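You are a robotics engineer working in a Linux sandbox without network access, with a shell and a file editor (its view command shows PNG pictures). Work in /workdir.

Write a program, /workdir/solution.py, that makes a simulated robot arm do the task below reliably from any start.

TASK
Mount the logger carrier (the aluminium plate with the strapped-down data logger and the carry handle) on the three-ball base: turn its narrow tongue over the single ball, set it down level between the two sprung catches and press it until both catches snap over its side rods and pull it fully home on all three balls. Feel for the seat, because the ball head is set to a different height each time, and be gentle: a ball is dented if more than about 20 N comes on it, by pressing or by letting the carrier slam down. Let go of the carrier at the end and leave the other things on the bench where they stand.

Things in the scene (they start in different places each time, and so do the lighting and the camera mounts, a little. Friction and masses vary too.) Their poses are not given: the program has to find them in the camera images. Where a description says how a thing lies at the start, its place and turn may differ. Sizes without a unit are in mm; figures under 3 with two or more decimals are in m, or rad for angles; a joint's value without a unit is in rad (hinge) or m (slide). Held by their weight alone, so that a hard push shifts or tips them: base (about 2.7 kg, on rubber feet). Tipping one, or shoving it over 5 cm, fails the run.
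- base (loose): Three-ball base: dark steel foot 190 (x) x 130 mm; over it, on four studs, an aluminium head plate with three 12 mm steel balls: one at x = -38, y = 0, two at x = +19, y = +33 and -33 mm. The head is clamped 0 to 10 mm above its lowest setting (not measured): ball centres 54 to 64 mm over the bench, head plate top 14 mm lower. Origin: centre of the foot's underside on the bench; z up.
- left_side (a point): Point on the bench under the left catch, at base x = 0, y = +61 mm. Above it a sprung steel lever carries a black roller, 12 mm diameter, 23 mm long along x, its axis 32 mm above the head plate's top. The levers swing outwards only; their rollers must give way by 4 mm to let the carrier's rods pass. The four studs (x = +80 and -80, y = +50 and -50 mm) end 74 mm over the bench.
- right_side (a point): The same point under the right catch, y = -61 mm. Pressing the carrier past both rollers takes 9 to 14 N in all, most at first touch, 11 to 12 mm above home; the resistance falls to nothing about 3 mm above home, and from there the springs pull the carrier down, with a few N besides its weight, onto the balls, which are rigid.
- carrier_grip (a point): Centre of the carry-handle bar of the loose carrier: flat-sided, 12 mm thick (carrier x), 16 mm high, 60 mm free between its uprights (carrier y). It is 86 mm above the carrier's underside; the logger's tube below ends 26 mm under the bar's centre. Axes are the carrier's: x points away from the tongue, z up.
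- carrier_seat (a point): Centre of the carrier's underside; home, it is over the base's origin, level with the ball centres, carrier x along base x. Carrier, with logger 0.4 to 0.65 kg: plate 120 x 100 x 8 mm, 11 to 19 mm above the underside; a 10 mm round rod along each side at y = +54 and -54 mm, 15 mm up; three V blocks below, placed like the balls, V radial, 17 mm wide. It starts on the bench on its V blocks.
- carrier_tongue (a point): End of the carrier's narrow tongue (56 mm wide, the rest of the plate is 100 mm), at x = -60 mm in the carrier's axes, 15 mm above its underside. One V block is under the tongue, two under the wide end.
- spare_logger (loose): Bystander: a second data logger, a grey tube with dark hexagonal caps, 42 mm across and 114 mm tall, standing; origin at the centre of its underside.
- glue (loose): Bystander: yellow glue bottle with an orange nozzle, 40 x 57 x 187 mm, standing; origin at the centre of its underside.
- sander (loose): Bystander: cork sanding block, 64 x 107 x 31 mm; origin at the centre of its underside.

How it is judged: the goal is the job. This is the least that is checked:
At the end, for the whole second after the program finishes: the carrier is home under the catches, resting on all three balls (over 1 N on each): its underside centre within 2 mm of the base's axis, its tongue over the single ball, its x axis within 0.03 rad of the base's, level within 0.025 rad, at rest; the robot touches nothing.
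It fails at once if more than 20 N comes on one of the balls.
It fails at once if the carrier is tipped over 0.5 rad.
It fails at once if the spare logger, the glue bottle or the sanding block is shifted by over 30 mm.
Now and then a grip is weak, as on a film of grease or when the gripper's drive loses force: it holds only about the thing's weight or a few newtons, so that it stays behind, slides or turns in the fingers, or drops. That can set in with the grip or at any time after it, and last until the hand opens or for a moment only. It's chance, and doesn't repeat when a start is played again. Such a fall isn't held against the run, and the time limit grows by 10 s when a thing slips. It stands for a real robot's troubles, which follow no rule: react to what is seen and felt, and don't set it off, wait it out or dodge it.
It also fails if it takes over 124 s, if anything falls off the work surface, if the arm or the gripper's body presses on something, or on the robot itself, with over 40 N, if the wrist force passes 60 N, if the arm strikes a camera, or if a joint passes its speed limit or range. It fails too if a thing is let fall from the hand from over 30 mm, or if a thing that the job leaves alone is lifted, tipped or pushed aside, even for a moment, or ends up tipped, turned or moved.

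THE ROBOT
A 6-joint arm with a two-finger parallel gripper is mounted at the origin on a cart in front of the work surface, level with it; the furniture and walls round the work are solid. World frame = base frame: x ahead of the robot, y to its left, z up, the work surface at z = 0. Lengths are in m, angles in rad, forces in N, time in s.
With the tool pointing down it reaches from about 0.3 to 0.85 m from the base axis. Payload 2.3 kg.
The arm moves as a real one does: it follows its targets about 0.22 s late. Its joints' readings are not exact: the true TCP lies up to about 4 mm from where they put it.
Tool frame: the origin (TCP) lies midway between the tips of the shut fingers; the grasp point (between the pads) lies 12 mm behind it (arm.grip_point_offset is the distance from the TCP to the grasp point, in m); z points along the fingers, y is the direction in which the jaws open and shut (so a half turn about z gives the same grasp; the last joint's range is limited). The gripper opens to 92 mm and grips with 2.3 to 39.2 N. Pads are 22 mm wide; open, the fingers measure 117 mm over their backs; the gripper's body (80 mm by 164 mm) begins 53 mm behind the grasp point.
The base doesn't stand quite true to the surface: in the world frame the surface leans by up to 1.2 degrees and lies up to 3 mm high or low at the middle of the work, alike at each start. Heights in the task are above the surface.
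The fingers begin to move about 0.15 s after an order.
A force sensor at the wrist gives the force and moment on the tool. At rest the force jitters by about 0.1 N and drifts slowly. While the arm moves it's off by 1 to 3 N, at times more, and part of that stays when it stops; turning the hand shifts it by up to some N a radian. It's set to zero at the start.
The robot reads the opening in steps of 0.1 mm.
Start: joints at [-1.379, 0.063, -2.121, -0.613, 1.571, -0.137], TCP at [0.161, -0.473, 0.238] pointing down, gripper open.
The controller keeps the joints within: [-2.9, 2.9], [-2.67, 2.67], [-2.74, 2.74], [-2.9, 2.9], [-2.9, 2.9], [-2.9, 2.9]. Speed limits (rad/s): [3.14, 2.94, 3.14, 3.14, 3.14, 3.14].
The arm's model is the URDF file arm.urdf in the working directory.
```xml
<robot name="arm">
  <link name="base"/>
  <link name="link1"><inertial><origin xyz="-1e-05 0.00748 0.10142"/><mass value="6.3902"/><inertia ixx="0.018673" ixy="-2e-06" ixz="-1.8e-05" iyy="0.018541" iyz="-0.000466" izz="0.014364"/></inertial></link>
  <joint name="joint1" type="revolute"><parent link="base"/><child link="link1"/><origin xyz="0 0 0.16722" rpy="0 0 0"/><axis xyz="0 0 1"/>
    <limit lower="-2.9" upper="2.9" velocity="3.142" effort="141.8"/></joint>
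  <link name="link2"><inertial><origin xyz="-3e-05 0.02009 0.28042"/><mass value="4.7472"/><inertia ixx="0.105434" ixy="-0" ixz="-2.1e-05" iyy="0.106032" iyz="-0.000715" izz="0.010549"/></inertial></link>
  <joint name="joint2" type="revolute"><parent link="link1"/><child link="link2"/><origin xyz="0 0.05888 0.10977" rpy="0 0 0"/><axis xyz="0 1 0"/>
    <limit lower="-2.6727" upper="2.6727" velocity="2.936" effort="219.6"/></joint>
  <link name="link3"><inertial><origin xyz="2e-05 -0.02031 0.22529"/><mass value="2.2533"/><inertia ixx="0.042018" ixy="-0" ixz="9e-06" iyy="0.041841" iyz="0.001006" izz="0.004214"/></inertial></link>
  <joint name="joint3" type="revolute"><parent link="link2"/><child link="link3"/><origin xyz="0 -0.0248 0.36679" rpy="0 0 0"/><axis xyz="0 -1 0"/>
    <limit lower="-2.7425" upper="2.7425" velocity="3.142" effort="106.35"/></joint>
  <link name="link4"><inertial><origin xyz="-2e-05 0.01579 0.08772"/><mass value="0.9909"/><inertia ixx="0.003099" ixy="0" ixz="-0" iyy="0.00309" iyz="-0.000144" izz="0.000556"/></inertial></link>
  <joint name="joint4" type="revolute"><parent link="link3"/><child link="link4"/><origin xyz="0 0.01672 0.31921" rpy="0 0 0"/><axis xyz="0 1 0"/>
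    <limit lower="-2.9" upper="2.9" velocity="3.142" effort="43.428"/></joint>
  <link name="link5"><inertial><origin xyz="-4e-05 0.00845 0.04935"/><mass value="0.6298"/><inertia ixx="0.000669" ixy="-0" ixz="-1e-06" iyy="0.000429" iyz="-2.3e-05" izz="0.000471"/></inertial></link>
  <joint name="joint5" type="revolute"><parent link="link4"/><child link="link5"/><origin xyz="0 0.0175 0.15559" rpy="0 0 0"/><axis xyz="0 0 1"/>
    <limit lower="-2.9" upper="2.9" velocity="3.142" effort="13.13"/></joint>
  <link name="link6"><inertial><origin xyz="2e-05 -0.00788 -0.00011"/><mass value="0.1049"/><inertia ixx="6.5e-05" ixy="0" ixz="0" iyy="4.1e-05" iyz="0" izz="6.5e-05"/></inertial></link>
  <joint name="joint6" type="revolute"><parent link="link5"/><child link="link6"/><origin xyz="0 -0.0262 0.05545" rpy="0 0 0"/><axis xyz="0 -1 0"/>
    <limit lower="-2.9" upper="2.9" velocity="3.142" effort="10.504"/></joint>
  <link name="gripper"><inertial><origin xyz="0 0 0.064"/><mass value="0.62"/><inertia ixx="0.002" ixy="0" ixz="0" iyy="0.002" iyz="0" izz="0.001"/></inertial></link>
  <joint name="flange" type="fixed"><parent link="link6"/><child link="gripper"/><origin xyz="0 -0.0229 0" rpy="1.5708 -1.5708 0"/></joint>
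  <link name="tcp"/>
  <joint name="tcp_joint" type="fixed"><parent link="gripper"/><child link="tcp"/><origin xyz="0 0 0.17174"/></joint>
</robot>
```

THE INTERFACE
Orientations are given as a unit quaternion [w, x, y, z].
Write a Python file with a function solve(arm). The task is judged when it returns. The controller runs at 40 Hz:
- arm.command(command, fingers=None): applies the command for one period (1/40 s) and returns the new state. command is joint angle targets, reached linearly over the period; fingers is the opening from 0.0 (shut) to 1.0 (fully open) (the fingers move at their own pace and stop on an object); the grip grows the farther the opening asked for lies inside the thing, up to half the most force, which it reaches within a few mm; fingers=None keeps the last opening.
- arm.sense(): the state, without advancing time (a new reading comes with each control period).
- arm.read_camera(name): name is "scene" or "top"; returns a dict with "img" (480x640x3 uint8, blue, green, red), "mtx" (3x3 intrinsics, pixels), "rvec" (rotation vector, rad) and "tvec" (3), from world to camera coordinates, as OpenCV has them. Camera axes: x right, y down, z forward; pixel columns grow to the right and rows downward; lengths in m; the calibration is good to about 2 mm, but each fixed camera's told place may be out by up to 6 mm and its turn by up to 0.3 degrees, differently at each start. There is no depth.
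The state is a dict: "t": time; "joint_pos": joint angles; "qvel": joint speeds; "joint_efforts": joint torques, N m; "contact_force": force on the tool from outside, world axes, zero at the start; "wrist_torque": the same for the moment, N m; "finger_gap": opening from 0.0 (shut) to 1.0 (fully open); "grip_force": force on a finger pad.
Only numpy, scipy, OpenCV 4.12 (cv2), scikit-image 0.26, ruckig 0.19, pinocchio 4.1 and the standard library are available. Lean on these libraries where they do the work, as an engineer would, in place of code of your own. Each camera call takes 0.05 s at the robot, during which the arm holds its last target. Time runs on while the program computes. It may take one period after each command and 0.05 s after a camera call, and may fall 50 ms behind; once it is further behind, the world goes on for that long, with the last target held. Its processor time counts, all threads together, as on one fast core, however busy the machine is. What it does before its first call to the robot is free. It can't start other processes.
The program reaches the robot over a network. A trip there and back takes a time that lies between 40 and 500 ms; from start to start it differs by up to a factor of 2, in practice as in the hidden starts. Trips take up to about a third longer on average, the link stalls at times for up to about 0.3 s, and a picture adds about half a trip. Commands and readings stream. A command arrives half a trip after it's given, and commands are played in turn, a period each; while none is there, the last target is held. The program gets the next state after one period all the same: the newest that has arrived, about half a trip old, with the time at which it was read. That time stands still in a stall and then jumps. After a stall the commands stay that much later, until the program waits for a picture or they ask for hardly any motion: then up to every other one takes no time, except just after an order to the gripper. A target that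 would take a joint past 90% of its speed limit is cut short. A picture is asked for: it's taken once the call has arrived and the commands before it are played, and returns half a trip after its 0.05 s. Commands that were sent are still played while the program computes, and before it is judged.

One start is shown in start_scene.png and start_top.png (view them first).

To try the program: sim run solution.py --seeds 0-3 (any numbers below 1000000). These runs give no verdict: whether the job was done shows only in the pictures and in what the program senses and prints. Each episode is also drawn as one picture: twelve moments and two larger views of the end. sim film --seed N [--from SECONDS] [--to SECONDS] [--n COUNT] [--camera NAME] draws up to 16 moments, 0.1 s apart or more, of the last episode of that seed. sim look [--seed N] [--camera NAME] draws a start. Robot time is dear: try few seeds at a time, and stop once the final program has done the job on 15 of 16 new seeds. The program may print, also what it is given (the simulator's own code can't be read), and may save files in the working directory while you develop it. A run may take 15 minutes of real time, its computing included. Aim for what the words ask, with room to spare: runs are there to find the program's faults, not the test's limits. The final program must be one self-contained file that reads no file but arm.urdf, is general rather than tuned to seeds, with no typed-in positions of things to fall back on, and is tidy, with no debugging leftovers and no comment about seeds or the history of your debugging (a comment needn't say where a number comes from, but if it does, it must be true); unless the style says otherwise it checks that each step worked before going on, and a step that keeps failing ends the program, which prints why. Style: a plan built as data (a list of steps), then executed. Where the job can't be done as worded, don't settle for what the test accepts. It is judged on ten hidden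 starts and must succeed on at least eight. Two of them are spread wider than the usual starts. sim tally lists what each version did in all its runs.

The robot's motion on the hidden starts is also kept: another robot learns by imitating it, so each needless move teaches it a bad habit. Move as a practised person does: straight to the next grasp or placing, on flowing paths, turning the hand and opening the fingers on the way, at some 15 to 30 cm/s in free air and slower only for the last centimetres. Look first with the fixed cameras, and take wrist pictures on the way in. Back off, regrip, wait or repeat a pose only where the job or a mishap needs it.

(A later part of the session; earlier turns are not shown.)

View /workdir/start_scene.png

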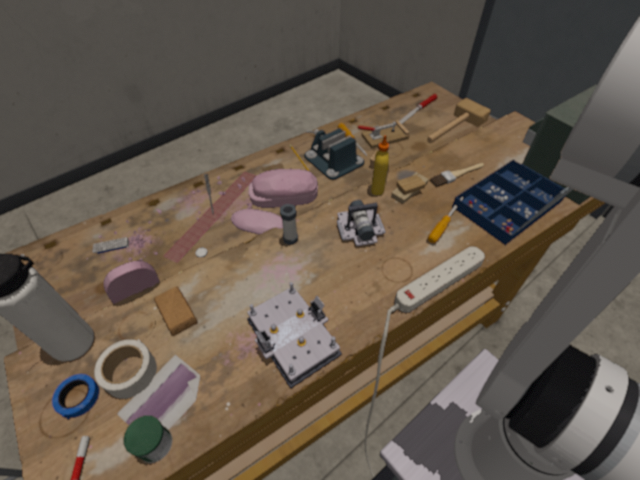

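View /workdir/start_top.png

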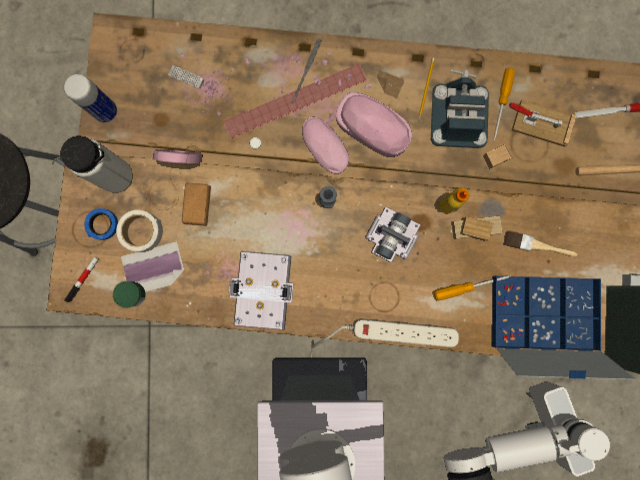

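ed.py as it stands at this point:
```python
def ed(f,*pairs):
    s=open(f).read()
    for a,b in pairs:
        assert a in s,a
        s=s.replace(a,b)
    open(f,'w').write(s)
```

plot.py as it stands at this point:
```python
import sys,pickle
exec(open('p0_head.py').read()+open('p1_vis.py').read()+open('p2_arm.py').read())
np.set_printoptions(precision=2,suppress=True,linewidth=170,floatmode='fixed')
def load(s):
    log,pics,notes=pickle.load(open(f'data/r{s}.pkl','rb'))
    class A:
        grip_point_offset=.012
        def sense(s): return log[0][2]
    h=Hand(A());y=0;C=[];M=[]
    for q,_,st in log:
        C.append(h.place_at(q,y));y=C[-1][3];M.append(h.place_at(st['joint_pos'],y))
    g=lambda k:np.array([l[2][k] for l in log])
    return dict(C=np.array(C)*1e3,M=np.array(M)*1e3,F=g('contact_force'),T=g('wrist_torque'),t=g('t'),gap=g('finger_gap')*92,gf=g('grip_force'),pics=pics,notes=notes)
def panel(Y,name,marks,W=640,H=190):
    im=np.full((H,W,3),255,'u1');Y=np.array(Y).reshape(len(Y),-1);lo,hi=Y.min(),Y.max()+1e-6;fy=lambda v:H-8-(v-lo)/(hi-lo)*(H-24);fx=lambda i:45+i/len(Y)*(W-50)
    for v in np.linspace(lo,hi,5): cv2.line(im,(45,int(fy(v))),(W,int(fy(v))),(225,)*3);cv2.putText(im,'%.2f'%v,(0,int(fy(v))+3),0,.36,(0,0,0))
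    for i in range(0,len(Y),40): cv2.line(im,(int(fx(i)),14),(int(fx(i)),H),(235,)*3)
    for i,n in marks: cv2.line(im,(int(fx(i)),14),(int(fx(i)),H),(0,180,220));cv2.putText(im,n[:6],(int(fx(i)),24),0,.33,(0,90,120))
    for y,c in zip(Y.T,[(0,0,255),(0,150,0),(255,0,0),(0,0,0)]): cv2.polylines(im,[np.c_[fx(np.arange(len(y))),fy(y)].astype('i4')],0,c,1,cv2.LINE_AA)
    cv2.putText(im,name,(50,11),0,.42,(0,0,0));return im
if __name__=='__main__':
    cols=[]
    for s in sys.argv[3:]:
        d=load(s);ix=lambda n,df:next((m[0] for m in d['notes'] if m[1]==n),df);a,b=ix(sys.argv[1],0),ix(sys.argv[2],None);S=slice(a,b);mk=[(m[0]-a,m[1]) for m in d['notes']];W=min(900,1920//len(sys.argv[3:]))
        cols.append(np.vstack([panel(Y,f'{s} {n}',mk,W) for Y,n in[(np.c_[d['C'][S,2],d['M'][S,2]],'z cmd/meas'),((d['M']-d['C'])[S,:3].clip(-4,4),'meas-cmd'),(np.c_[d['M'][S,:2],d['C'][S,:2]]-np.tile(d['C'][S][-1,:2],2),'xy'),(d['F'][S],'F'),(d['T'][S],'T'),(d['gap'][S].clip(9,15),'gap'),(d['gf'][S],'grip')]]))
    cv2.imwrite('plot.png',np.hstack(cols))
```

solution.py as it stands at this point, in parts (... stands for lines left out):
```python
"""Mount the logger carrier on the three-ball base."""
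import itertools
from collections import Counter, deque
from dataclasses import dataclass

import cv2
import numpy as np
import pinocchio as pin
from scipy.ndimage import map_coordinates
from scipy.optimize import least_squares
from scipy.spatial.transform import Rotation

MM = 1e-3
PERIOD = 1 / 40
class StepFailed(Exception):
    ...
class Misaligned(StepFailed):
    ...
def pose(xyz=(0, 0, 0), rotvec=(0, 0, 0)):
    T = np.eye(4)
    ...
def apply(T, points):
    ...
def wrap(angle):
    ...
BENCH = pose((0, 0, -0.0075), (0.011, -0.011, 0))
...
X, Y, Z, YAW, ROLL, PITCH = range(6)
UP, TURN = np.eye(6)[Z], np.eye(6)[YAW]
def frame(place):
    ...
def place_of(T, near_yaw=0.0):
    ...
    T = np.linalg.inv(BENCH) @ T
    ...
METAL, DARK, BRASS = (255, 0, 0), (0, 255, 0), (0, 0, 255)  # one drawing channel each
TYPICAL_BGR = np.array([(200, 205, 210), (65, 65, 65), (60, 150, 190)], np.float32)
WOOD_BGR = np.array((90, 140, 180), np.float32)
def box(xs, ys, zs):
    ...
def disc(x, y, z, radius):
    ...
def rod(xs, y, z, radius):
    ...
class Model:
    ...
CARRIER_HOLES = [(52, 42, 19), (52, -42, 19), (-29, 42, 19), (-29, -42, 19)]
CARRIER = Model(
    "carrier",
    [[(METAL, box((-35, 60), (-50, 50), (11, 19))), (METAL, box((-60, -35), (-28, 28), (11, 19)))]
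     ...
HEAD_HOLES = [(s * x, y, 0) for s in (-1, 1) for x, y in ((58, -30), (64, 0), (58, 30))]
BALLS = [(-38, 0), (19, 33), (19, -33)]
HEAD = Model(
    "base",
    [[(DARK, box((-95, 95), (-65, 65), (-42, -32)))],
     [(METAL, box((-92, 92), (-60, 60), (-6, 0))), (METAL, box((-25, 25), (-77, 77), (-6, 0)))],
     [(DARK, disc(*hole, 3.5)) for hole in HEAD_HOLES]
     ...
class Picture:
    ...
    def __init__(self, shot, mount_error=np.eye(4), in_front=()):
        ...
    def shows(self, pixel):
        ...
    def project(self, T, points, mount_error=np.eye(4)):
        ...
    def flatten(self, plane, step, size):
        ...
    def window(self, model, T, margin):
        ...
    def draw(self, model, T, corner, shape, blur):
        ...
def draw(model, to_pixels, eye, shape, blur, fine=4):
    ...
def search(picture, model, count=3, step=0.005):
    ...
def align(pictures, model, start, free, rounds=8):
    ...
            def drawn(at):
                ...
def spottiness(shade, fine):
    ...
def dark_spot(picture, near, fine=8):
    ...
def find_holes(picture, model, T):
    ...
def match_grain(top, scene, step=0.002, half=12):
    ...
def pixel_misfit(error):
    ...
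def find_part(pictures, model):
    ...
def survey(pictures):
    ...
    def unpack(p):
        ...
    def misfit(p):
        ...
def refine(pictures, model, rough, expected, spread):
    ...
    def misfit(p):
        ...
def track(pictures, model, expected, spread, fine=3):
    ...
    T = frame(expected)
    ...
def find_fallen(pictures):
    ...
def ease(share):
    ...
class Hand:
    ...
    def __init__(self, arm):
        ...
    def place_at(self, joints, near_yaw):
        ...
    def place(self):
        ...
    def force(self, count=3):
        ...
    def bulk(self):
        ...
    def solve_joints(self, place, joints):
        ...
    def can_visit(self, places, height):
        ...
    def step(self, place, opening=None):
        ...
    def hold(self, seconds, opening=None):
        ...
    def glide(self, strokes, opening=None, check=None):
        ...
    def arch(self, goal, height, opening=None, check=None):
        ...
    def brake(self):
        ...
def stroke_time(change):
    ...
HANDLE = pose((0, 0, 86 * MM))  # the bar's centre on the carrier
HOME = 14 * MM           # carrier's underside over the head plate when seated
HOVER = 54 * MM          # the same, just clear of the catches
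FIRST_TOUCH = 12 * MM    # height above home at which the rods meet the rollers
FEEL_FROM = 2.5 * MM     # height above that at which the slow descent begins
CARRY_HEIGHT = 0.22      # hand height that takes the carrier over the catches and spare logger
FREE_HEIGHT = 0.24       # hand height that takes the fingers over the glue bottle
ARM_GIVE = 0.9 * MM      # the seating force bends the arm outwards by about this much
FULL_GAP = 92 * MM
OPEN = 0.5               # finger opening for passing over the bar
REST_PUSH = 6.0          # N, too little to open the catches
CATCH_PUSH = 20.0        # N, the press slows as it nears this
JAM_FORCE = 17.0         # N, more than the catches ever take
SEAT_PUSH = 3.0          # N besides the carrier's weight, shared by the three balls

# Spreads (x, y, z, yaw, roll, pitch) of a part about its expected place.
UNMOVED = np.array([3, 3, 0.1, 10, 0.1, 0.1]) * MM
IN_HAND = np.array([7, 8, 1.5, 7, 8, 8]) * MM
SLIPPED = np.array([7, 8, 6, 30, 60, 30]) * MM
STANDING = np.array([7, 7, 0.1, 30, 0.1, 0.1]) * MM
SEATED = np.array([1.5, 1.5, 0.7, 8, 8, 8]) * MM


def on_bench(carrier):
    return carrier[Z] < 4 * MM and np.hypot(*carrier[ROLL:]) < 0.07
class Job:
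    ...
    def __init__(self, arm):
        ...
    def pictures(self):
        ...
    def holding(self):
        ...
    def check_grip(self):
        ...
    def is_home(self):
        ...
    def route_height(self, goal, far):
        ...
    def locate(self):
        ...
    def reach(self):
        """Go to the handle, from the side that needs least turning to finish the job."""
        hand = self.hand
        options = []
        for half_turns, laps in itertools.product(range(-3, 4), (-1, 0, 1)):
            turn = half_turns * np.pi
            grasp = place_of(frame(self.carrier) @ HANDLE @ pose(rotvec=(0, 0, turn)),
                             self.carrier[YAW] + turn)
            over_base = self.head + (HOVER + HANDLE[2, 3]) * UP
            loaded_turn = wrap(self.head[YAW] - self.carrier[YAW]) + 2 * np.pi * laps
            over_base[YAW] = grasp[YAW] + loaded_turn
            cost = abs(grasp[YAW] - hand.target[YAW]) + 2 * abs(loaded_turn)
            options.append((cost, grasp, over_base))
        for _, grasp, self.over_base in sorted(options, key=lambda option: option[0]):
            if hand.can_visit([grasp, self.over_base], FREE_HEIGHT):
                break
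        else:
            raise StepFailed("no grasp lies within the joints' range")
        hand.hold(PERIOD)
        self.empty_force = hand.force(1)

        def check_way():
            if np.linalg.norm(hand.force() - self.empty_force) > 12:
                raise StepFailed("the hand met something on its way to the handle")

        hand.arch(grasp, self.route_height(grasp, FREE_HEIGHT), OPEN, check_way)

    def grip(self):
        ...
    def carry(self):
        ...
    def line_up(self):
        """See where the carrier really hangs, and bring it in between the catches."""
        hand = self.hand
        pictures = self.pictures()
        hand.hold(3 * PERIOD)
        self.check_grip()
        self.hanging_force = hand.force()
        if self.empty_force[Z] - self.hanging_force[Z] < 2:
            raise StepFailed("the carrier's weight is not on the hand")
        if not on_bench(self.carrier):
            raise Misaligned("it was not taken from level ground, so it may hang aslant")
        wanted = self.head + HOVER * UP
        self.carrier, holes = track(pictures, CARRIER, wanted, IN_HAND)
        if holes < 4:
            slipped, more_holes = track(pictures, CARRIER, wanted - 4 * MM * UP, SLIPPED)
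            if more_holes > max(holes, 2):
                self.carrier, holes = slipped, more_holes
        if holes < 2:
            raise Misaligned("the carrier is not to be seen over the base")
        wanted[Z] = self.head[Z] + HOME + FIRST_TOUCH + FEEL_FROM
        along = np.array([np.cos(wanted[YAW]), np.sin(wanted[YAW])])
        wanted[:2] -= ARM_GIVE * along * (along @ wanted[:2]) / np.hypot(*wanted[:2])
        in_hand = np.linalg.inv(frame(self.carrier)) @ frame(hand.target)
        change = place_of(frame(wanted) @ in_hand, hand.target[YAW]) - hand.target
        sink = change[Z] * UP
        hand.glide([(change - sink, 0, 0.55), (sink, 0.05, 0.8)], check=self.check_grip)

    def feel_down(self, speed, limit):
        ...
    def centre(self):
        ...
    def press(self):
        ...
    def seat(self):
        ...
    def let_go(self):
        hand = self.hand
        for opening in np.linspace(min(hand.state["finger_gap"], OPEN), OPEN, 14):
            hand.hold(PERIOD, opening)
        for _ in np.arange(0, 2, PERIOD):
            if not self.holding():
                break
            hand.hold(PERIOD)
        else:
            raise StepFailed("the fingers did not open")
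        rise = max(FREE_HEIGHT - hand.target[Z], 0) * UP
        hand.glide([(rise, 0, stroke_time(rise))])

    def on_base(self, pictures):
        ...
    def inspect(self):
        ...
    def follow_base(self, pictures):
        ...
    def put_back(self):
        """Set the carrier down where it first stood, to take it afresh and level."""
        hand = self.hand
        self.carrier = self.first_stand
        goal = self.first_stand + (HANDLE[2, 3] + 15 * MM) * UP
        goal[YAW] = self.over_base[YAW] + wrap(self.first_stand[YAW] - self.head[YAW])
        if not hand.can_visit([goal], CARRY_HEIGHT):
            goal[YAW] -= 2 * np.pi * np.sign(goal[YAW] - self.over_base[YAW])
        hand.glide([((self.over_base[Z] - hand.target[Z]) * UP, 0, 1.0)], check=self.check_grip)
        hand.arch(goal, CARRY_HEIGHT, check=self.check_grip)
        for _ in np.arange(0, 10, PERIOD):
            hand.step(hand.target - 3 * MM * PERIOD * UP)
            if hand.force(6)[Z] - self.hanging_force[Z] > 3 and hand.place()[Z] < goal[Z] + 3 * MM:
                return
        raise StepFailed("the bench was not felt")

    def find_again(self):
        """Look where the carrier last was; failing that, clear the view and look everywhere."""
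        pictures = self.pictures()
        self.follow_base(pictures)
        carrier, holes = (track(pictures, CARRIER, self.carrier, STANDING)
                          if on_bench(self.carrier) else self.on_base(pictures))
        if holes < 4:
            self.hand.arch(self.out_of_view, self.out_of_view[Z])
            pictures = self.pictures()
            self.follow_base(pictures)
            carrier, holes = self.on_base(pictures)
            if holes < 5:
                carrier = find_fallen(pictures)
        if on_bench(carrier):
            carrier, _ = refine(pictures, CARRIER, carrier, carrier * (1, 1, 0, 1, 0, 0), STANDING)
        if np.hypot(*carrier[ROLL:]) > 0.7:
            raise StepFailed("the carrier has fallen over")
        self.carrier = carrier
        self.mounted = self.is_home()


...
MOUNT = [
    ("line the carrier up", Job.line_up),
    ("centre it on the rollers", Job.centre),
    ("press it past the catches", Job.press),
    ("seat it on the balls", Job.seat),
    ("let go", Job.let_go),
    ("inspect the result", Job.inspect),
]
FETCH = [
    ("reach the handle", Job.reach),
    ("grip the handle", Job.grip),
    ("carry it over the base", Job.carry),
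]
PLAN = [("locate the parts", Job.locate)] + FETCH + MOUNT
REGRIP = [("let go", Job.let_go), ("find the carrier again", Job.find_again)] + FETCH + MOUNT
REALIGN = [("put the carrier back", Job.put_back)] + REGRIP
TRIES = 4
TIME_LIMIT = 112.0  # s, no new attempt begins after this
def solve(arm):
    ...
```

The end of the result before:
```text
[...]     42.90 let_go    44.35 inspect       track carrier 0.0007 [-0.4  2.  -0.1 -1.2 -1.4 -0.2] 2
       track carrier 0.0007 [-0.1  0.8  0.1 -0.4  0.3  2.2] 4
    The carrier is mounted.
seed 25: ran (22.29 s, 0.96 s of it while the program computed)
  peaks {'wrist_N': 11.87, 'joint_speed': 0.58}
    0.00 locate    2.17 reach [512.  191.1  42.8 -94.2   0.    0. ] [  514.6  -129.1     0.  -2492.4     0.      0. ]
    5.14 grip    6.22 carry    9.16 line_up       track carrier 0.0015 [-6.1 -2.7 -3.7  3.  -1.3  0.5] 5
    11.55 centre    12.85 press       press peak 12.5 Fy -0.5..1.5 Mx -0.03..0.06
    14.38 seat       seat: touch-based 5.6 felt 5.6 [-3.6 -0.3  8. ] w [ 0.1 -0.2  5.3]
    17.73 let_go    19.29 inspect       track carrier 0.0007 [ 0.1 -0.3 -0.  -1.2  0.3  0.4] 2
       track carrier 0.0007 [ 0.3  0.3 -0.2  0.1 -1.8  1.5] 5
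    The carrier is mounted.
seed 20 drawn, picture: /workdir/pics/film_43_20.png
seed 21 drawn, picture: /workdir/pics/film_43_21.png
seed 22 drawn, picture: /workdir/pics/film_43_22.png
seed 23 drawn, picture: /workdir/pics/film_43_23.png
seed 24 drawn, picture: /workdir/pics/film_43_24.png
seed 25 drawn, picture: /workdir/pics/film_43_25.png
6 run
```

```bash
cd /workdir; python3 - <<'E'
from plot import *
for s in('24','25'):
    d=load(s);head=d['notes'][1][2]/1e3;Rm=frame(head)[:3,:3];ix=lambda n:[m[0] for m in d['notes'] if m[1]==n][0];print(s)
    a=ix('carry')
    for j in range(a-12,a+50,3): print(j-a,round(d['t'][j],2),d['C'][j,2].round(1),d['M'][j,2].round(1),d['F'][j],d['gap'][j].round(1),d['gf'][j].round(1))
    print('min grip',d['gf'][a+5:ix('press')].min())
    F0=d['F'][ix('line_up')+2];a=ix('centre')
    for j in range(a,a+85,4): print(j-a,round(d['t'][j],2),(np.array([d['C'][j,2],d['M'][j,2]])-head[2]*1e3-100),(d['M'][j,:2]-d['C'][a,:2]),(d['F'][j]-F0)@Rm)
E
python3 plot.py grip press 24 25 22
```

View /workdir/plot.png

```text
24
-12 6.78 86.5 88.5 [-0.17  0.26 -0.04] 35.7 0.0
-9 6.85 86.5 88.1 [-0.22  0.14 -0.36] 29.0 0.0
-6 6.92 86.5 87.6 [0.05 0.11 0.12] 22.8 0.0
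-3 7.0 86.5 87.2 [ 0.68  0.36 -0.29] 15.2 0.5
0 7.08 86.5 87.2 [-1.59  0.77  3.37] 11.9 19.6
3 7.15 87.4 87.2 [-1.88  1.04  3.30] 11.9 19.6
6 7.22 90.7 87.1 [-1.73  1.19  4.40] 11.9 19.6
9 7.29 97.4 87.1 [-1.81  1.37  4.99] 11.9 19.6
12 7.37 107.6 87.2 [-1.83  1.35  5.62] 11.9 19.6
15 7.44 121.0 87.1 [-1.88  1.60  5.69] 11.9 19.6
18 7.52 136.8 87.1 [-1.88  1.58  5.66] 11.9 19.6
21 7.59 153.7 87.2 [-1.49  1.77  4.68] 11.9 19.6
24 7.65 170.6 87.2 [ 0.88  0.77 -0.42] 11.9 19.6
27 7.75 186.3 88.8 [-0.36  0.76 -7.18] 11.9 19.6
30 7.82 199.6 94.9 [-1.04  0.69 -6.91] 11.9 19.6
33 7.89 209.8 103.9 [ 0.31 -1.30 -5.63] 11.9 19.6
36 7.96 216.4 115.5 [ 0.08  0.94 -4.49] 11.9 19.6
39 8.05 219.7 134.1 [ 0.42 -0.31 -3.27] 11.9 19.6
42 8.11 220.5 146.9 [ 1.40  0.72 -4.50] 11.9 19.6
45 8.19 220.5 165.4 [ 0.57 -0.57 -5.34] 11.9 19.6
48 8.27 220.5 181.4 [-0.73 -0.16 -5.97] 11.9 19.6
min grip 19.589112997055054
0 13.55 [16.53 33.88] [-1.02  2.29] [-0.29 -0.81 -0.65]
4 13.65 [16.28 29.26] [0.08 0.60] [-0.36 -0.06 -0.76]
8 13.76 [16.03 23.99] [ 0.54 -0.13] [-0.10  0.26 -0.10]
12 13.85 [15.78 19.79] [-0.07  0.09] [ 0.23 -1.16  0.30]
16 13.95 [15.53 17.40] [-0.31  0.19] [-0.49  0.23  0.21]
20 14.04 [15.28 17.07] [-0.01  0.02] [-0.19 -0.07  0.27]
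24 14.15 [15.03 17.22] [ 0.36 -0.12] [ 0.01  0.83 -1.30]
28 14.25 [14.78 16.91] [ 0.34 -0.17] [-0.09 -0.57  0.95]
32 14.36 [14.53 16.68] [ 0.45 -0.28] [ 0.24 -1.50  1.89]
36 14.46 [14.29 16.44] [ 0.48 -0.44] [ 0.03 -0.84  3.70]
40 14.56 [14.15 16.33] [ 0.59 -0.45] [-0.22 -0.32  5.52]
44 14.66 [13.55 16.23] [ 0.68 -0.50] [-0.47  0.30  7.67]
48 14.76 [13.01 16.14] [ 0.78 -0.53] [-0.68  0.97  9.83]
52 14.86 [12.56 15.90] [ 0.80 -0.56] [-0.70  1.00 11.51]
56 14.96 [12.18 15.77] [ 0.89 -0.60] [-0.82  1.34 11.69]
60 15.06 [11.80 15.50] [ 0.89 -0.56] [-0.55  1.97 11.20]
64 15.15 [11.41 14.96] [ 0.82 -0.39] [ 0.07  2.86 11.00]
68 15.26 [11.00 14.15] [ 0.75 -0.04] [ 0.48  4.91 11.22]
72 15.35 [10.71 13.68] [0.78 0.16] [-0.25  6.45 12.59]
76 15.46 [11.18 13.37] [0.84 0.14] [-0.38  6.91 12.35]
80 15.55 [13.06 13.06] [0.86 0.15] [-0.54  7.00 12.76]
84 15.66 [16.60 12.62] [0.87 0.23] [-0.36  7.12 12.65]
25
-12 5.98 86.5 88.5 [-0.29  0.31  0.60] 33.5 0.0
-9 6.05 86.5 88.1 [-0.74  0.89  0.08] 26.7 0.0
-6 6.12 86.5 87.8 [0.80 2.07 2.06] 20.5 0.9
-3 6.18 86.5 87.5 [1.12 1.77 2.14] 14.4 0.8
0 6.27 86.5 87.4 [-0.96  2.22  5.33] 11.9 19.6
3 6.33 87.4 87.3 [-0.67  2.75  6.02] 11.9 19.6
6 6.42 90.7 87.4 [-0.64  2.55  6.22] 11.9 19.6
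9 6.5 97.4 87.4 [-0.68  2.59  6.13] 11.9 19.6
12 6.58 107.6 87.4 [-0.64  2.64  6.11] 11.9 19.6
15 6.65 121.0 87.4 [-0.61  2.62  6.15] 11.9 19.6
18 6.72 136.8 87.4 [-0.60  2.50  6.12] 11.9 19.6
21 6.8 153.7 87.4 [-0.62  2.62  6.18] 11.9 19.6
24 6.87 170.6 87.4 [-0.60  2.61  6.11] 11.9 19.6
27 6.93 186.3 87.4 [-0.22  2.44  5.04] 11.9 19.6
30 7.02 199.6 87.4 [ 0.40 -0.24 -3.28] 11.9 19.6
33 7.08 209.8 88.2 [-0.77 -0.23 -6.50] 11.9 19.6
36 7.18 216.4 95.3 [ 0.65 -0.02 -6.85] 11.9 19.6
39 7.23 219.7 102.5 [ 0.96 -0.11 -5.41] 11.9 19.6
42 7.32 220.5 116.3 [ 0.75  0.90 -5.20] 11.9 19.6
45 7.4 220.5 133.2 [-1.47 -0.36 -6.79] 11.9 19.6
48 7.48 220.5 149.8 [-1.32  0.54 -5.04] 11.9 19.6
min grip 19.59156721830368
0 11.58 [18.60 38.00] [-4.38 -2.01] [-0.02 -0.75  0.42]
4 11.68 [18.35 35.61] [-2.34 -1.12] [0.60 0.29 0.91]
8 11.77 [18.10 31.91] [-0.92 -0.50] [0.15 0.39 0.50]
12 11.88 [17.85 27.24] [ 0.39 -0.00] [ 0.10 -0.11  0.50]
16 11.98 [17.60 22.72] [0.33 0.03] [0.47 0.27 0.54]
20 12.08 [17.35 19.84] [-0.20 -0.09] [-0.13 -0.16 -0.56]
24 12.18 [17.10 19.11] [-0.07 -0.04] [ 0.16  0.23 -0.26]
28 12.28 [16.85 19.20] [0.26 0.07] [-0.13  0.11 -0.12]
32 12.38 [16.60 18.94] [0.29 0.06] [ 0.09 -0.00 -0.34]
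36 12.48 [16.35 18.50] [0.21 0.14] [-0.03  0.45  1.06]
40 12.58 [16.10 18.34] [0.31 0.26] [-0.10  0.95  1.77]
44 12.68 [15.85 18.19] [0.42 0.35] [-0.14  1.15  2.79]
48 12.78 [15.66 18.11] [0.55 0.35] [-0.31  0.93  4.88]
52 12.88 [15.45 18.05] [0.63 0.39] [-0.57  0.58  7.03]
56 12.97 [14.88 17.97] [0.74 0.41] [-0.93  0.23  8.78]
60 13.07 [14.41 17.88] [0.88 0.39] [-1.27  0.07 11.39]
64 13.17 [14.02 17.79] [1.01 0.43] [-0.92 -0.06 11.60]
68 13.26 [13.65 17.68] [1.11 0.44] [-0.78 -0.18 11.91]
72 13.38 [13.29 17.51] [1.20 0.45] [-0.70 -0.36 12.22]
76 13.48 [12.94 17.36] [1.28 0.46] [-0.66 -0.30 12.30]
80 13.57 [12.60 17.08] [1.37 0.46] [-0.64 -0.51 12.42]
84 13.68 [12.26 16.59] [1.42 0.44] [-0.15 -0.39 12.23]
```

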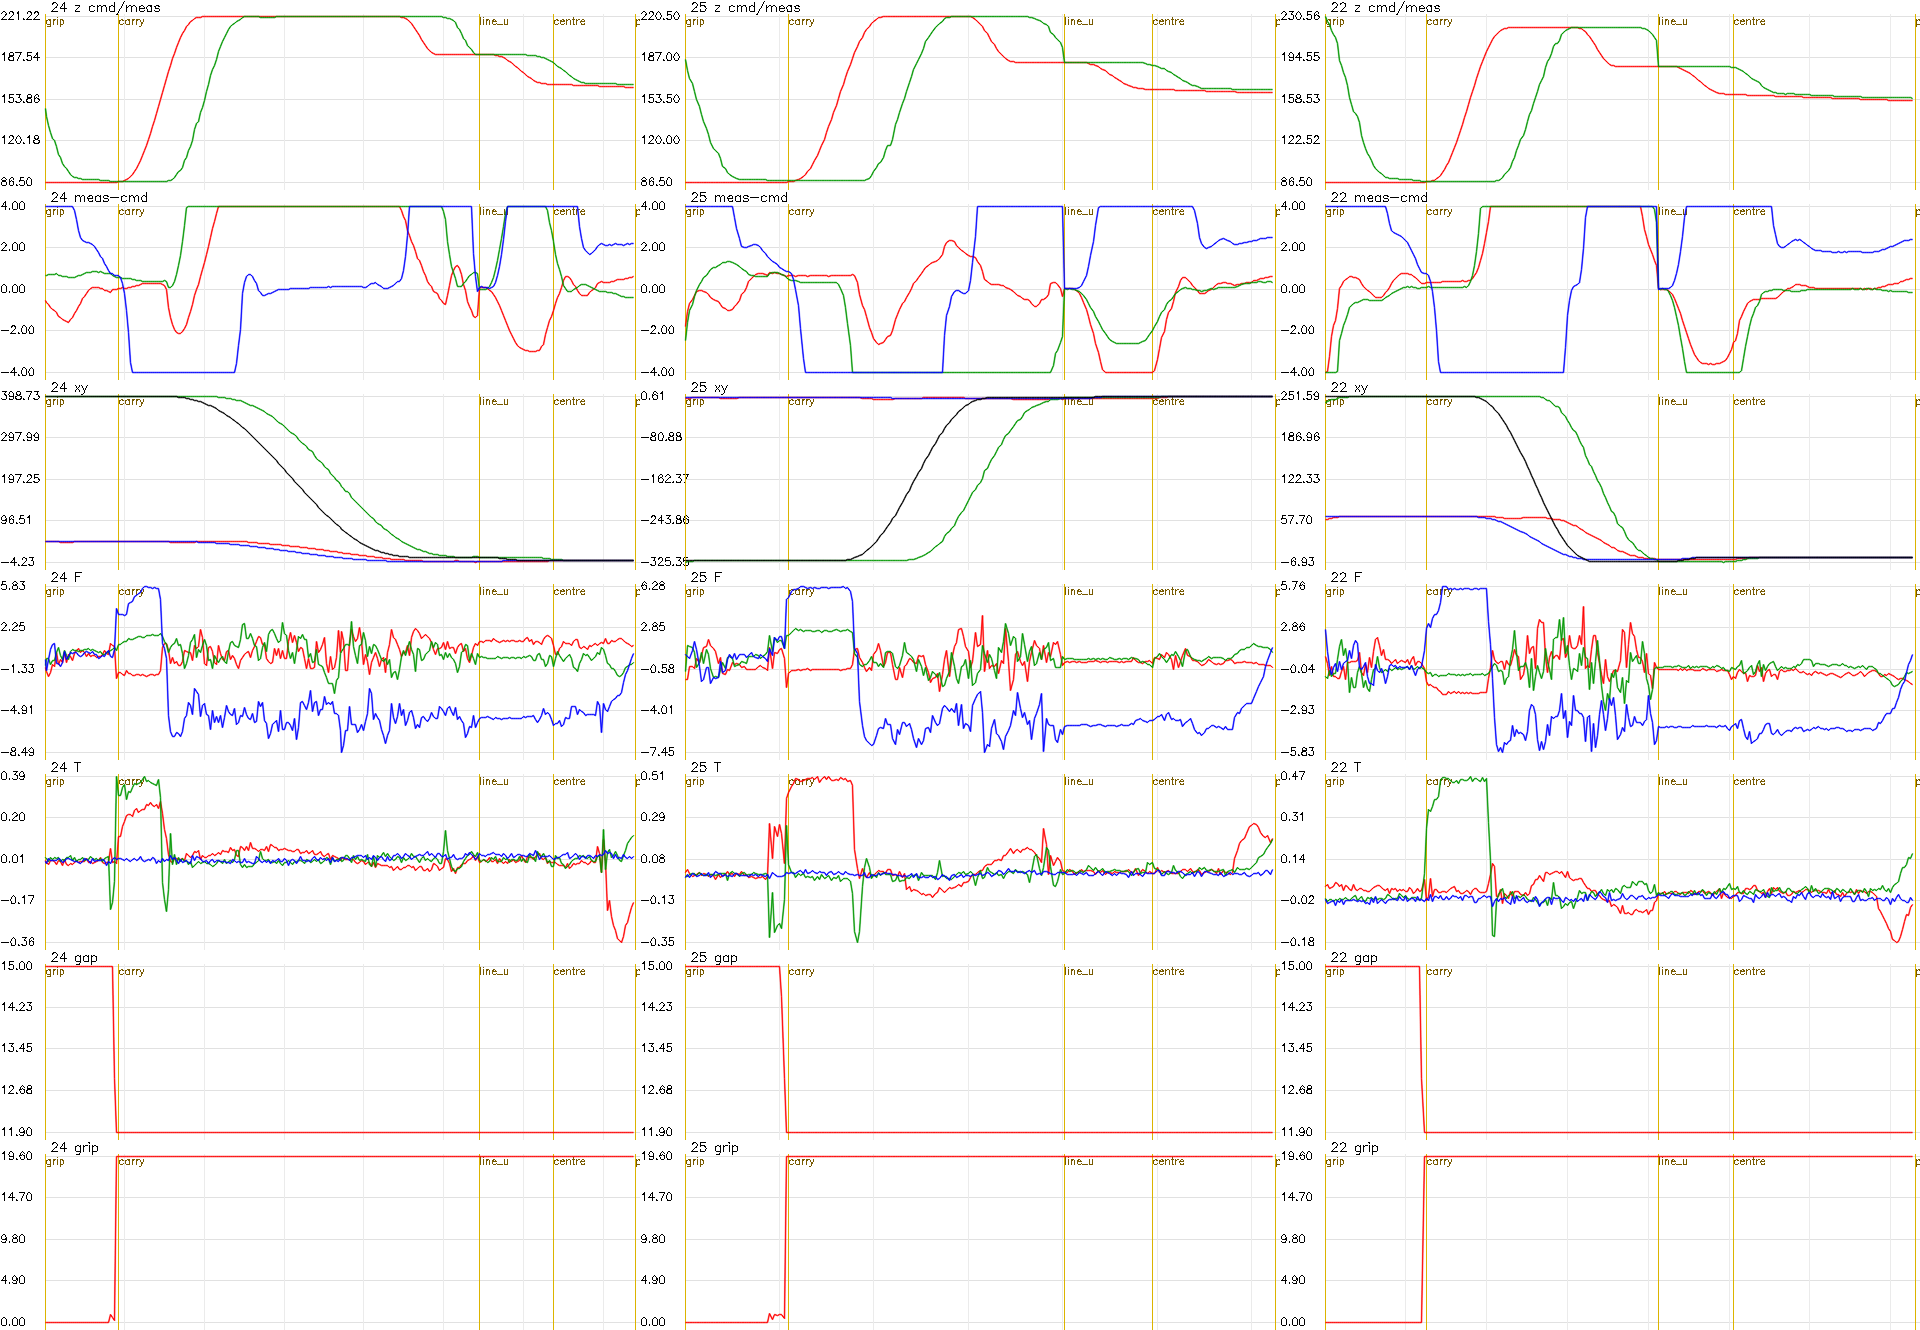

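```bash
cd /workdir; python3 - <<'E'
from ed import ed
ed('p3_job.py',('[7, 8, 6, 30, 60, 30]','[7, 8, 6, 7, 20, 8]'),
('''        if holes < 4:
            slipped,''','''        hangs_low = self.carrier[Z] < wanted[Z] - 2.5 * MM
        if holes < 4 or hangs_low:
            slipped,'''),('if more_holes > max(holes, 2):','if more_holes >= max(holes if hangs_low else holes + 1, 3):'),('112.0','105.0'),('3 * MM * PERIOD * UP','4 * MM * PERIOD * UP'),
('''        hand.hold(PERIOD)
        self.empty_force''','''        hand.hold(PERIOD)  # for a fresh reading
        self.empty_force'''),('hand.hold(3 * PERIOD)','hand.hold(3 * PERIOD)  # for fresh readings'))
ed('p0_head.py',('three-ball base."""','''three-ball base.

Models of the two parts are fitted to both fixed cameras. The carrier is taken by its handle and
looked at once more over the base, which cancels the errors of the cameras and the arm. The rest
is done by feel: centre it on the rollers, press it through them, lower it onto the balls.
The steps are listed in PLAN at the end of the file, with the lists that follow a mishap.
"""'''))
E
cat p0_head.py p1_vis.py p2_arm.py p3_job.py > solution.py
cat > t8.py <<'E'
from solution import *
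rng=np.random.default_rng(0);out=[]
class A:
    grip_point_offset=.012
    def __init__(s): s.Q=[np.array([-1.379, 0.063, -2.121, -0.613, 1.571, -0.137])]
    def sense(s): return dict(t=len(s.Q),joint_pos=s.Q[-1],contact_force=np.zeros(3),finger_gap=.13)
    def command(s,q,fingers=None): s.Q.append(q);return s.sense()
for i in range(300):
    a=A();j=Job(a);sg=rng.choice([-1,1])
    j.head=np.array([rng.uniform(.42,.68),.05+sg*rng.uniform(.05,.33),.045,rng.uniform(-1.2,1.2),0,0]);j.carrier=np.array([rng.uniform(.40,.72),.05-sg*rng.uniform(.05,.33),0,rng.uniform(-3.14,3.14),0,0])
    try: j.reach();j.carry()
    except StepFailed as e: print(e,j.head,j.carrier);continue
    Q=np.array(a.Q);out.append(np.r_[np.abs(np.diff(Q,axis=0)).max(0)*40/3.14,np.abs(Q).max(0)])
print(np.max(out,0).round(2),np.percentile(out,95,axis=0).round(2))
E
OMP_NUM_THREADS=1 python3 t8.py; awk 'length>100' solution.py; sed -n '/- the arm/,$p' solution.py
```

```text
no grasp lies within the joints' range [ 0.60998356 -0.15909385  0.045       0.9598699   0.          0.        ] [ 0.54331468  0.2138516   0.         -1.21513467  0.          0.        ]
no grasp lies within the joints' range [ 0.6468512   0.36886937  0.045      -1.11803141  0.          0.        ] [ 0.44264363 -0.23317309  0.          1.17364676  0.          0.        ]
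no grasp lies within the joints' range [ 0.50603447 -0.0972766   0.045       1.10253131  0.          0.        ] [ 0.45230957  0.12474296  0.         -1.22404007  0.          0.        ]
no grasp lies within the joints' range [ 0.47792108 -0.25437868  0.045       0.67455206  0.          0.        ] [ 0.54344594  0.37147326  0.         -1.08689066  0.          0.        ]
no grasp lies within the joints' range [ 0.50978007 -0.24879799  0.045       0.99781435  0.          0.        ] [ 0.58369247  0.130912    0.         -1.51215746  0.          0.        ]
[0.46 0.36 0.34 0.46 0.01 0.71 1.38 1.02 2.61 1.49 1.59 2.86] [0.42 0.3  0.28 0.39 0.01 0.69 1.38 0.87 2.54 1.39 1.59 2.69]
     + [(DARK, box((x - 2, x + 2), (y - 2, y + 2), (0, 29))) for x in (-80, 80) for y in (-50, 50)]],
# ---------------------------------------------------------------- the arm

def ease(share):
    """Minimum-jerk progress from 0 to 1."""
    s = np.clip(share, 0, 1)
    return s ** 3 * (10 - 15 * s + 6 * s ** 2)


class Hand:
    """Streams places of the grasp point (z up, x across the jaws) to the arm."""

    def __init__(self, arm):
        self.arm = arm
        self.model = pin.buildModelFromUrdf("arm.urdf")
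        self.data = self.model.createData()
        self.tcp = self.model.getFrameId("tcp")
        self.to_tcp = np.array([[0, 1, 0, 0], [1, 0, 0, 0],
                                [0, 0, -1, -abs(arm.grip_point_offset)], [0, 0, 0, 1]])
        self.state = arm.sense()
        self.recent = deque([self.state], maxlen=12)
        self.joints = np.array(self.state["joint_pos"])
        self.target = self.place_at(self.joints, 0.0)
        self.stride = np.zeros(6)

    def place_at(self, joints, near_yaw):
        pin.framesForwardKinematics(self.model, self.data, np.asarray(joints))
        return place_of(self.data.oMf[self.tcp].homogeneous @ np.linalg.inv(self.to_tcp), near_yaw)

    def place(self):
        """Where the newest reading puts the hand."""
        return self.place_at(self.state["joint_pos"], self.target[YAW])

    def force(self, count=3):
        """Mean of the newest wrist force readings, in the bench's axes."""
        forces = [state["contact_force"] for state in list(self.recent)[-count:]]
        return np.mean(forces, axis=0) @ BENCH[:3, :3]

    def bulk(self):
        """Corner points of convex solids round the gripper's body, the wrist and the forearm."""
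        pin.framesForwardKinematics(self.model, self.data, self.joints)
        body = box((-82, 82), (-27, 27), (53, 115))
        wrist = np.vstack([disc(0, 0, height, 35) for height in (60, 240)])
        forearm = np.vstack([self.data.oMi[joint].translation + disc(0, 0, height, 34)
                             for joint in (4, 5, 6) for height in (-15, 15)])
        return [apply(frame(self.target), body), apply(frame(self.target), wrist), forearm]

    def solve_joints(self, place, joints):
        goal = pin.SE3(frame(place) @ self.to_tcp)
        for _ in range(30):
            pin.framesForwardKinematics(self.model, self.data, joints)
            error = pin.log6(self.data.oMf[self.tcp].actInv(goal)).vector
            if np.abs(error).max() < 1e-7:
                return joints
            J = pin.computeFrameJacobian(self.model, self.data, joints, self.tcp)
            joints = joints + J.T @ np.linalg.solve(J @ J.T + 1e-6 * np.eye(6), error)
        raise StepFailed("the place is out of reach")

    def can_visit(self, places, height):
        """Whether the joints stay in range at these places and crossing over between them."""
        joints, last = self.joints, self.target
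        for place in places:
            way = np.linspace(last, place, 10)
            way[:-1, Z] = height
            for between in way:
                joints = self.solve_joints(between, joints)
                if np.any(np.abs(joints) > self.model.upperPositionLimit - 0.04):
                    return False
            last = place
        return True

    def step(self, place, opening=None):
        self.joints = self.solve_joints(place, self.joints)
        self.stride, self.target = place - self.target, place
        self.state = self.arm.command(self.joints, fingers=opening)
        if self.state["t"] > self.recent[-1]["t"]:
            self.recent.append(self.state)

    def hold(self, seconds, opening=None):
        for _ in range(round(seconds / PERIOD)):
            self.step(self.target, opening)

    def glide(self, strokes, opening=None, check=None):
        """Play overlapping strokes (change of place, start time, duration) as one motion."""
        origin = self.target
        end = max(start + duration for _, start, duration in strokes)
        for t in np.arange(PERIOD, end + PERIOD, PERIOD):
            self.step(origin + sum(change * ease((t - start) / duration)
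                                   for change, start, duration in strokes), opening)
            if check:
                check()

    def arch(self, goal, height, opening=None, check=None):
        """Rise to a height, cross over and sink to the goal, with the corners rounded."""
        start = self.target
        height = max(height, start[Z], goal[Z])
        rise, sink = (height - start[Z]) * UP, (goal[Z] - height) * UP
        cross = goal - start - rise - sink
        swing = np.arctan2(goal[Y], goal[X]) - np.arctan2(start[Y], start[X])
        rising, sinking = stroke_time(rise), stroke_time(sink)
        crossing = max(stroke_time(cross), 0.3 + abs(cross[YAW] - swing) / 1.25)
        self.glide([(rise, 0, rising), (cross, 0.45 * rising, crossing),
                    (sink, 0.45 * rising + max(crossing - 0.62 * sinking, 0), sinking)],
                   opening, check)

    def brake(self):
        """Bring an interrupted motion smoothly to rest."""
        while np.abs(self.stride).max() > 0.2 * MM:
            self.step(self.target + 0.7 * self.stride)


def stroke_time(change):
    """Duration of a stroke in free air."""
    distance = np.linalg.norm(change[:3])
    return max(0.3 + distance / 0.24, 3.0 * np.sqrt(distance))


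# ---------------------------------------------------------------- the steps

HANDLE = pose((0, 0, 86 * MM))  # the bar's centre on the carrier
HOME = 14 * MM           # carrier's underside over the head plate when seated
HOVER = 54 * MM          # the same, just clear of the catches
FIRST_TOUCH = 12 * MM    # height above home at which the rods meet the rollers
FEEL_FROM = 2.5 * MM     # height above that at which the slow descent begins
CARRY_HEIGHT = 0.22      # hand height that takes the carrier over the catches and spare logger
FREE_HEIGHT = 0.24       # hand height that takes the fingers over the glue bottle
ARM_GIVE = 0.9 * MM      # the seating force bends the arm outwards by about this much
FULL_GAP = 92 * MM
OPEN = 0.5               # finger opening for passing over the bar
REST_PUSH = 6.0          # N, too little to open the catches
CATCH_PUSH = 20.0        # N, the press slows as it nears this
JAM_FORCE = 17.0         # N, more than the catches ever take
SEAT_PUSH = 3.0          # N besides the carrier's weight, shared by the three balls

# Spreads (x, y, z, yaw, roll, pitch) of a part about its expected place.
UNMOVED = np.array([3, 3, 0.1, 10, 0.1, 0.1]) * MM
IN_HAND = np.array([7, 8, 1.5, 7, 8, 8]) * MM
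SLIPPED = np.array([7, 8, 6, 7, 20, 8]) * MM
STANDING = np.array([7, 7, 0.1, 30, 0.1, 0.1]) * MM
SEATED = np.array([1.5, 1.5, 0.7, 8, 8, 8]) * MM


def on_bench(carrier):
    return carrier[Z] < 4 * MM and np.hypot(*carrier[ROLL:]) < 0.07


class Job:
    """What is known of the scene, and the actions of the plan. Each checks its own result."""

    def __init__(self, arm):
        self.arm = arm
        self.hand = Hand(arm)
        self.out_of_view = self.hand.target
        self.mounts = [np.eye(4)] * 2   # corrections to the cameras' told poses
        self.head = None                # place of the head plate's top
        self.carrier = None             # place of the carrier, as last known
        self.first_stand = None         # place of the carrier at the start
        self.over_base = None           # place of the hand that holds the carrier over the base
        self.empty_force = None         # wrist reading with nothing in the hand
        self.hanging_force = None       # wrist reading with the carrier hanging free
        self.seat_height = None         # hand height at which the carrier should be home
        self.mounted = False            # seen at home, with the hand clear of it

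    def pictures(self):
        return [Picture(self.arm.read_camera(name), mount, self.hand.bulk())
                for name, mount in zip(("top", "scene"), self.mounts)]

    def holding(self):
        state = self.hand.state
        return 9 * MM < state["finger_gap"] * FULL_GAP < 17 * MM and state["grip_force"] > 1.5

    def check_grip(self):
        if self.hand.state["finger_gap"] * FULL_GAP < 9 * MM:
            raise StepFailed("the handle slipped out of the fingers")

    def is_home(self):
        error = self.carrier - self.head - HOME * UP
        return (np.linalg.norm(error[:3]) < 2.5 * MM and abs(wrap(error[YAW])) < 0.03
                and np.hypot(*error[ROLL:]) < 0.03)

    def route_height(self, goal, far):
        """Height at which to cross to a goal: a short hop needs no climb."""
        return far if np.hypot(*(goal - self.hand.target)[:2]) > 0.03 else goal[Z]

    def locate(self):
        mounts, head, carrier = survey(self.pictures())
        if abs(head[Z] - HEAD.height) > 9 * MM:
            raise StepFailed("the two cameras disagree about the base")
        self.mounts, self.head, self.carrier = mounts, head, carrier
        self.first_stand = carrier

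    def reach(self):
        """Go to the handle, from the side that needs least turning to finish the job."""
        hand = self.hand
        options = []
        for half_turns, laps in itertools.product(range(-3, 4), (-1, 0, 1)):
            turn = half_turns * np.pi
            grasp = place_of(frame(self.carrier) @ HANDLE @ pose(rotvec=(0, 0, turn)),
                             self.carrier[YAW] + turn)
            over_base = self.head + (HOVER + HANDLE[2, 3]) * UP
            loaded_turn = wrap(self.head[YAW] - self.carrier[YAW]) + 2 * np.pi * laps
            over_base[YAW] = grasp[YAW] + loaded_turn
            cost = abs(grasp[YAW] - hand.target[YAW]) + 2 * abs(loaded_turn)
            options.append((cost, grasp, over_base))
        for _, grasp, self.over_base in sorted(options, key=lambda option: option[0]):
            if hand.can_visit([grasp, self.over_base], FREE_HEIGHT):
                break
        else:
            raise StepFailed("no grasp lies within the joints' range")
        hand.hold(PERIOD)  # for a fresh reading
        self.empty_force = hand.force(1)

        def check_way():
            if np.linalg.norm(hand.force() - self.empty_force) > 12:
                raise StepFailed("the hand met something on its way to the handle")

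        hand.arch(grasp, self.route_height(grasp, FREE_HEIGHT), OPEN, check_way)

    def grip(self):
        for t in np.arange(0, 2.5, PERIOD):
            self.hand.hold(PERIOD, OPEN * max(0.0, 1 - t / 0.5))
            if t > 0.5 and self.holding():
                return
        raise StepFailed("the fingers did not close on the handle")

    def carry(self):
        height = self.route_height(self.over_base, CARRY_HEIGHT)
        self.hand.arch(self.over_base, height, check=self.check_grip)
        self.hand.hold(0.45)  # the arm trails its target, and must be still for the pictures

    def line_up(self):
        """See where the carrier really hangs, and bring it in between the catches."""
        hand = self.hand
        pictures = self.pictures()
        hand.hold(3 * PERIOD)  # for fresh readings
        self.check_grip()
        self.hanging_force = hand.force()
        if self.empty_force[Z] - self.hanging_force[Z] < 2:
            raise StepFailed("the carrier's weight is not on the hand")
        if not on_bench(self.carrier):
            raise Misaligned("it was not taken from level ground, so it may hang aslant")
        wanted = self.head + HOVER * UP
        self.carrier, holes = track(pictures, CARRIER, wanted, IN_HAND)
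        hangs_low = self.carrier[Z] < wanted[Z] - 2.5 * MM
        if holes < 4 or hangs_low:
            slipped, more_holes = track(pictures, CARRIER, wanted - 4 * MM * UP, SLIPPED)
            if more_holes >= max(holes if hangs_low else holes + 1, 3):
                self.carrier, holes = slipped, more_holes
        if holes < 2:
            raise Misaligned("the carrier is not to be seen over the base")
        wanted[Z] = self.head[Z] + HOME + FIRST_TOUCH + FEEL_FROM
        along = np.array([np.cos(wanted[YAW]), np.sin(wanted[YAW])])
        wanted[:2] -= ARM_GIVE * along * (along @ wanted[:2]) / np.hypot(*wanted[:2])
        in_hand = np.linalg.inv(frame(self.carrier)) @ frame(hand.target)
        change = place_of(frame(wanted) @ in_hand, hand.target[YAW]) - hand.target
        sink = change[Z] * UP
        hand.glide([(change - sink, 0, 0.55), (sink, 0.05, 0.8)], check=self.check_grip)

    def feel_down(self, speed, limit):
        """One period of sinking that eases off towards a force limit and yields sideways.

        Returns the hand's height and the contact force in the base's axes.
        """
        hand = self.hand
        axes = pose(rotvec=(0, 0, self.head[YAW]))[:3, :3]
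        height, force = hand.place()[Z], (hand.force() - self.hanging_force) @ axes
        self.check_grip()
        if force[Z] > JAM_FORCE or np.hypot(*force[:2]) > 12:
            raise Misaligned("the carrier is jammed")
        slack = np.array([1.5, 0.4])
        sideways = np.array([0.12, 0.2]) * MM * (force[:2] - np.clip(force[:2], -slack, slack))
        downwards = speed * np.clip(1.5 * (1 - force[Z] / limit), -0.15, 1)
        hand.step(hand.target + np.pad(axes @ (*sideways, -downwards), (0, 3)) * PERIOD)
        return height, force

    def centre(self):
        """Rest the rods lightly on the rollers and yield until both bear alike.

        Pressed off centre, the carrier would roll in the fingers and pass one catch only.
        """
        lowest = self.hand.target[Z] - FEEL_FROM - 6 * MM
        for _ in np.arange(0, 12, PERIOD):
            height, force = self.feel_down(2.5 * MM, REST_PUSH)
            if height < lowest:
                raise StepFailed("the hand went down but met no rollers")
            if force[Z] > 0.7 * REST_PUSH and abs(force[Y]) < 0.2 * force[Z]:
                self.seat_height = height - FIRST_TOUCH
                self.carrier = self.head + (HOME + FIRST_TOUCH) * UP
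                return
        raise Misaligned("the carrier does not settle between the catches")

    def press(self):
        """Push until the rollers' resistance has risen and fallen away again."""
        peak = 0.0
        for _ in np.arange(0, 8, PERIOD):
            near_seat = self.hand.target[Z] < self.seat_height + 3 * MM
            height, force = self.feel_down((2 if near_seat else 6) * MM, CATCH_PUSH)
            peak, to_go = max(peak, force[Z]), height - self.seat_height
            if abs(force[Y]) > 5:
                raise Misaligned("only one catch is giving way")
            if peak > 7 and force[Z] < 0.5 * peak and to_go < 7 * MM:
                return
            if to_go < (1 if peak > 7 else 7) * MM:
                raise StepFailed("the hand went down but the catches did not snap")
        raise Misaligned("the carrier does not pass the catches")

    def seat(self):
        """Lower the carrier slowly until the balls bear it, with little force sideways."""
        self.carrier = self.head + HOME * UP
        weight = self.empty_force[Z] - self.hanging_force[Z]
        borne = 0.0
        for _ in np.arange(0, 10, PERIOD):
            height, force = self.feel_down(1.5 * MM, weight + SEAT_PUSH)
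            if height < self.seat_height - 4 * MM:
                raise StepFailed("the hand went down but met no seat")
            down = force[Z] > weight + 1 and height < self.seat_height + 1.5 * MM
            borne = borne + PERIOD if down else 0.0
            if borne > (0.05 if np.hypot(*force[:2]) < 0.6 * force[Z] else 2.0):
                return
        raise Misaligned("the carrier stops short of its seat")

    def let_go(self):
        hand = self.hand
        for opening in np.linspace(min(hand.state["finger_gap"], OPEN), OPEN, 14):
            hand.hold(PERIOD, opening)
        for _ in np.arange(0, 2, PERIOD):
            if not self.holding():
                break
            hand.hold(PERIOD)
        else:
            raise StepFailed("the fingers did not open")
        rise = max(FREE_HEIGHT - hand.target[Z], 0) * UP
        hand.glide([(rise, 0, stroke_time(rise))])

    def on_base(self, pictures):
        """The better fit of the carrier on top of the rollers or at home, and its hole count."""
        return max((track(pictures, CARRIER, self.head + height * UP, SEATED)
                    for height in (HOME + FIRST_TOUCH, HOME)), key=lambda fit: fit[1])

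    def inspect(self):
        self.carrier, holes = self.on_base(self.pictures())
        self.mounted = holes >= 2 and self.is_home()
        if not self.mounted:
            raise StepFailed("the carrier is not seen at home")

    def follow_base(self, pictures):
        """Take up any shift of the base that a mishap has caused."""
        head, holes = track(pictures, HEAD, self.head, UNMOVED)
        if holes >= 3:
            self.head = head

    def put_back(self):
        """Set the carrier down where it first stood, to take it afresh and level."""
        hand = self.hand
        self.carrier = self.first_stand
        goal = self.first_stand + (HANDLE[2, 3] + 15 * MM) * UP
        goal[YAW] = self.over_base[YAW] + wrap(self.first_stand[YAW] - self.head[YAW])
        if not hand.can_visit([goal], CARRY_HEIGHT):
            goal[YAW] -= 2 * np.pi * np.sign(goal[YAW] - self.over_base[YAW])
        hand.glide([((self.over_base[Z] - hand.target[Z]) * UP, 0, 1.0)], check=self.check_grip)
        hand.arch(goal, CARRY_HEIGHT, check=self.check_grip)
        for _ in np.arange(0, 10, PERIOD):
            hand.step(hand.target - 4 * MM * PERIOD * UP)
            if hand.force(6)[Z] - self.hanging_force[Z] > 3 and hand.place()[Z] < goal[Z] + 3 * MM:
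                return
        raise StepFailed("the bench was not felt")

    def find_again(self):
        """Look where the carrier last was; failing that, clear the view and look everywhere."""
        pictures = self.pictures()
        self.follow_base(pictures)
        carrier, holes = (track(pictures, CARRIER, self.carrier, STANDING)
                          if on_bench(self.carrier) else self.on_base(pictures))
        if holes < 4:
            self.hand.arch(self.out_of_view, self.out_of_view[Z])
            pictures = self.pictures()
            self.follow_base(pictures)
            carrier, holes = self.on_base(pictures)
            if holes < 5:
                carrier = find_fallen(pictures)
        if on_bench(carrier):
            carrier, _ = refine(pictures, CARRIER, carrier, carrier * (1, 1, 0, 1, 0, 0), STANDING)
        if np.hypot(*carrier[ROLL:]) > 0.7:
            raise StepFailed("the carrier has fallen over")
        self.carrier = carrier
        self.mounted = self.is_home()


# ---------------------------------------------------------------- the plan

MOUNT = [
    ("line the carrier up", Job.line_up),
    ("centre it on the rollers", Job.centre),
    ("press it past the catches", Job.press),
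    ("seat it on the balls", Job.seat),
    ("let go", Job.let_go),
    ("inspect the result", Job.inspect),
]
FETCH = [
    ("reach the handle", Job.reach),
    ("grip the handle", Job.grip),
    ("carry it over the base", Job.carry),
]
PLAN = [("locate the parts", Job.locate)] + FETCH + MOUNT
REGRIP = [("let go", Job.let_go), ("find the carrier again", Job.find_again)] + FETCH + MOUNT
REALIGN = [("put the carrier back", Job.put_back)] + REGRIP
TRIES = 4
TIME_LIMIT = 105.0  # s, no new attempt begins after this


def solve(arm):
    cv2.setNumThreads(1)
    job = Job(arm)
    steps, failures = deque(PLAN), Counter()
    while steps and not job.mounted:
        name, action = steps.popleft()
        try:
            action(job)
        except StepFailed as failure:
            job.hand.brake()
            failures[name] += 1
            print(f"Could not {name}: {failure}.")
            if failures[name] == TRIES or arm.sense()["t"] > TIME_LIMIT:
                print("Giving up: out of tries or time.")
                return
            if job.carrier is None:
                steps = deque(PLAN)
            else:
                steps = deque(REALIGN if isinstance(failure, Misaligned) else REGRIP)
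    print("The carrier is mounted.")
```

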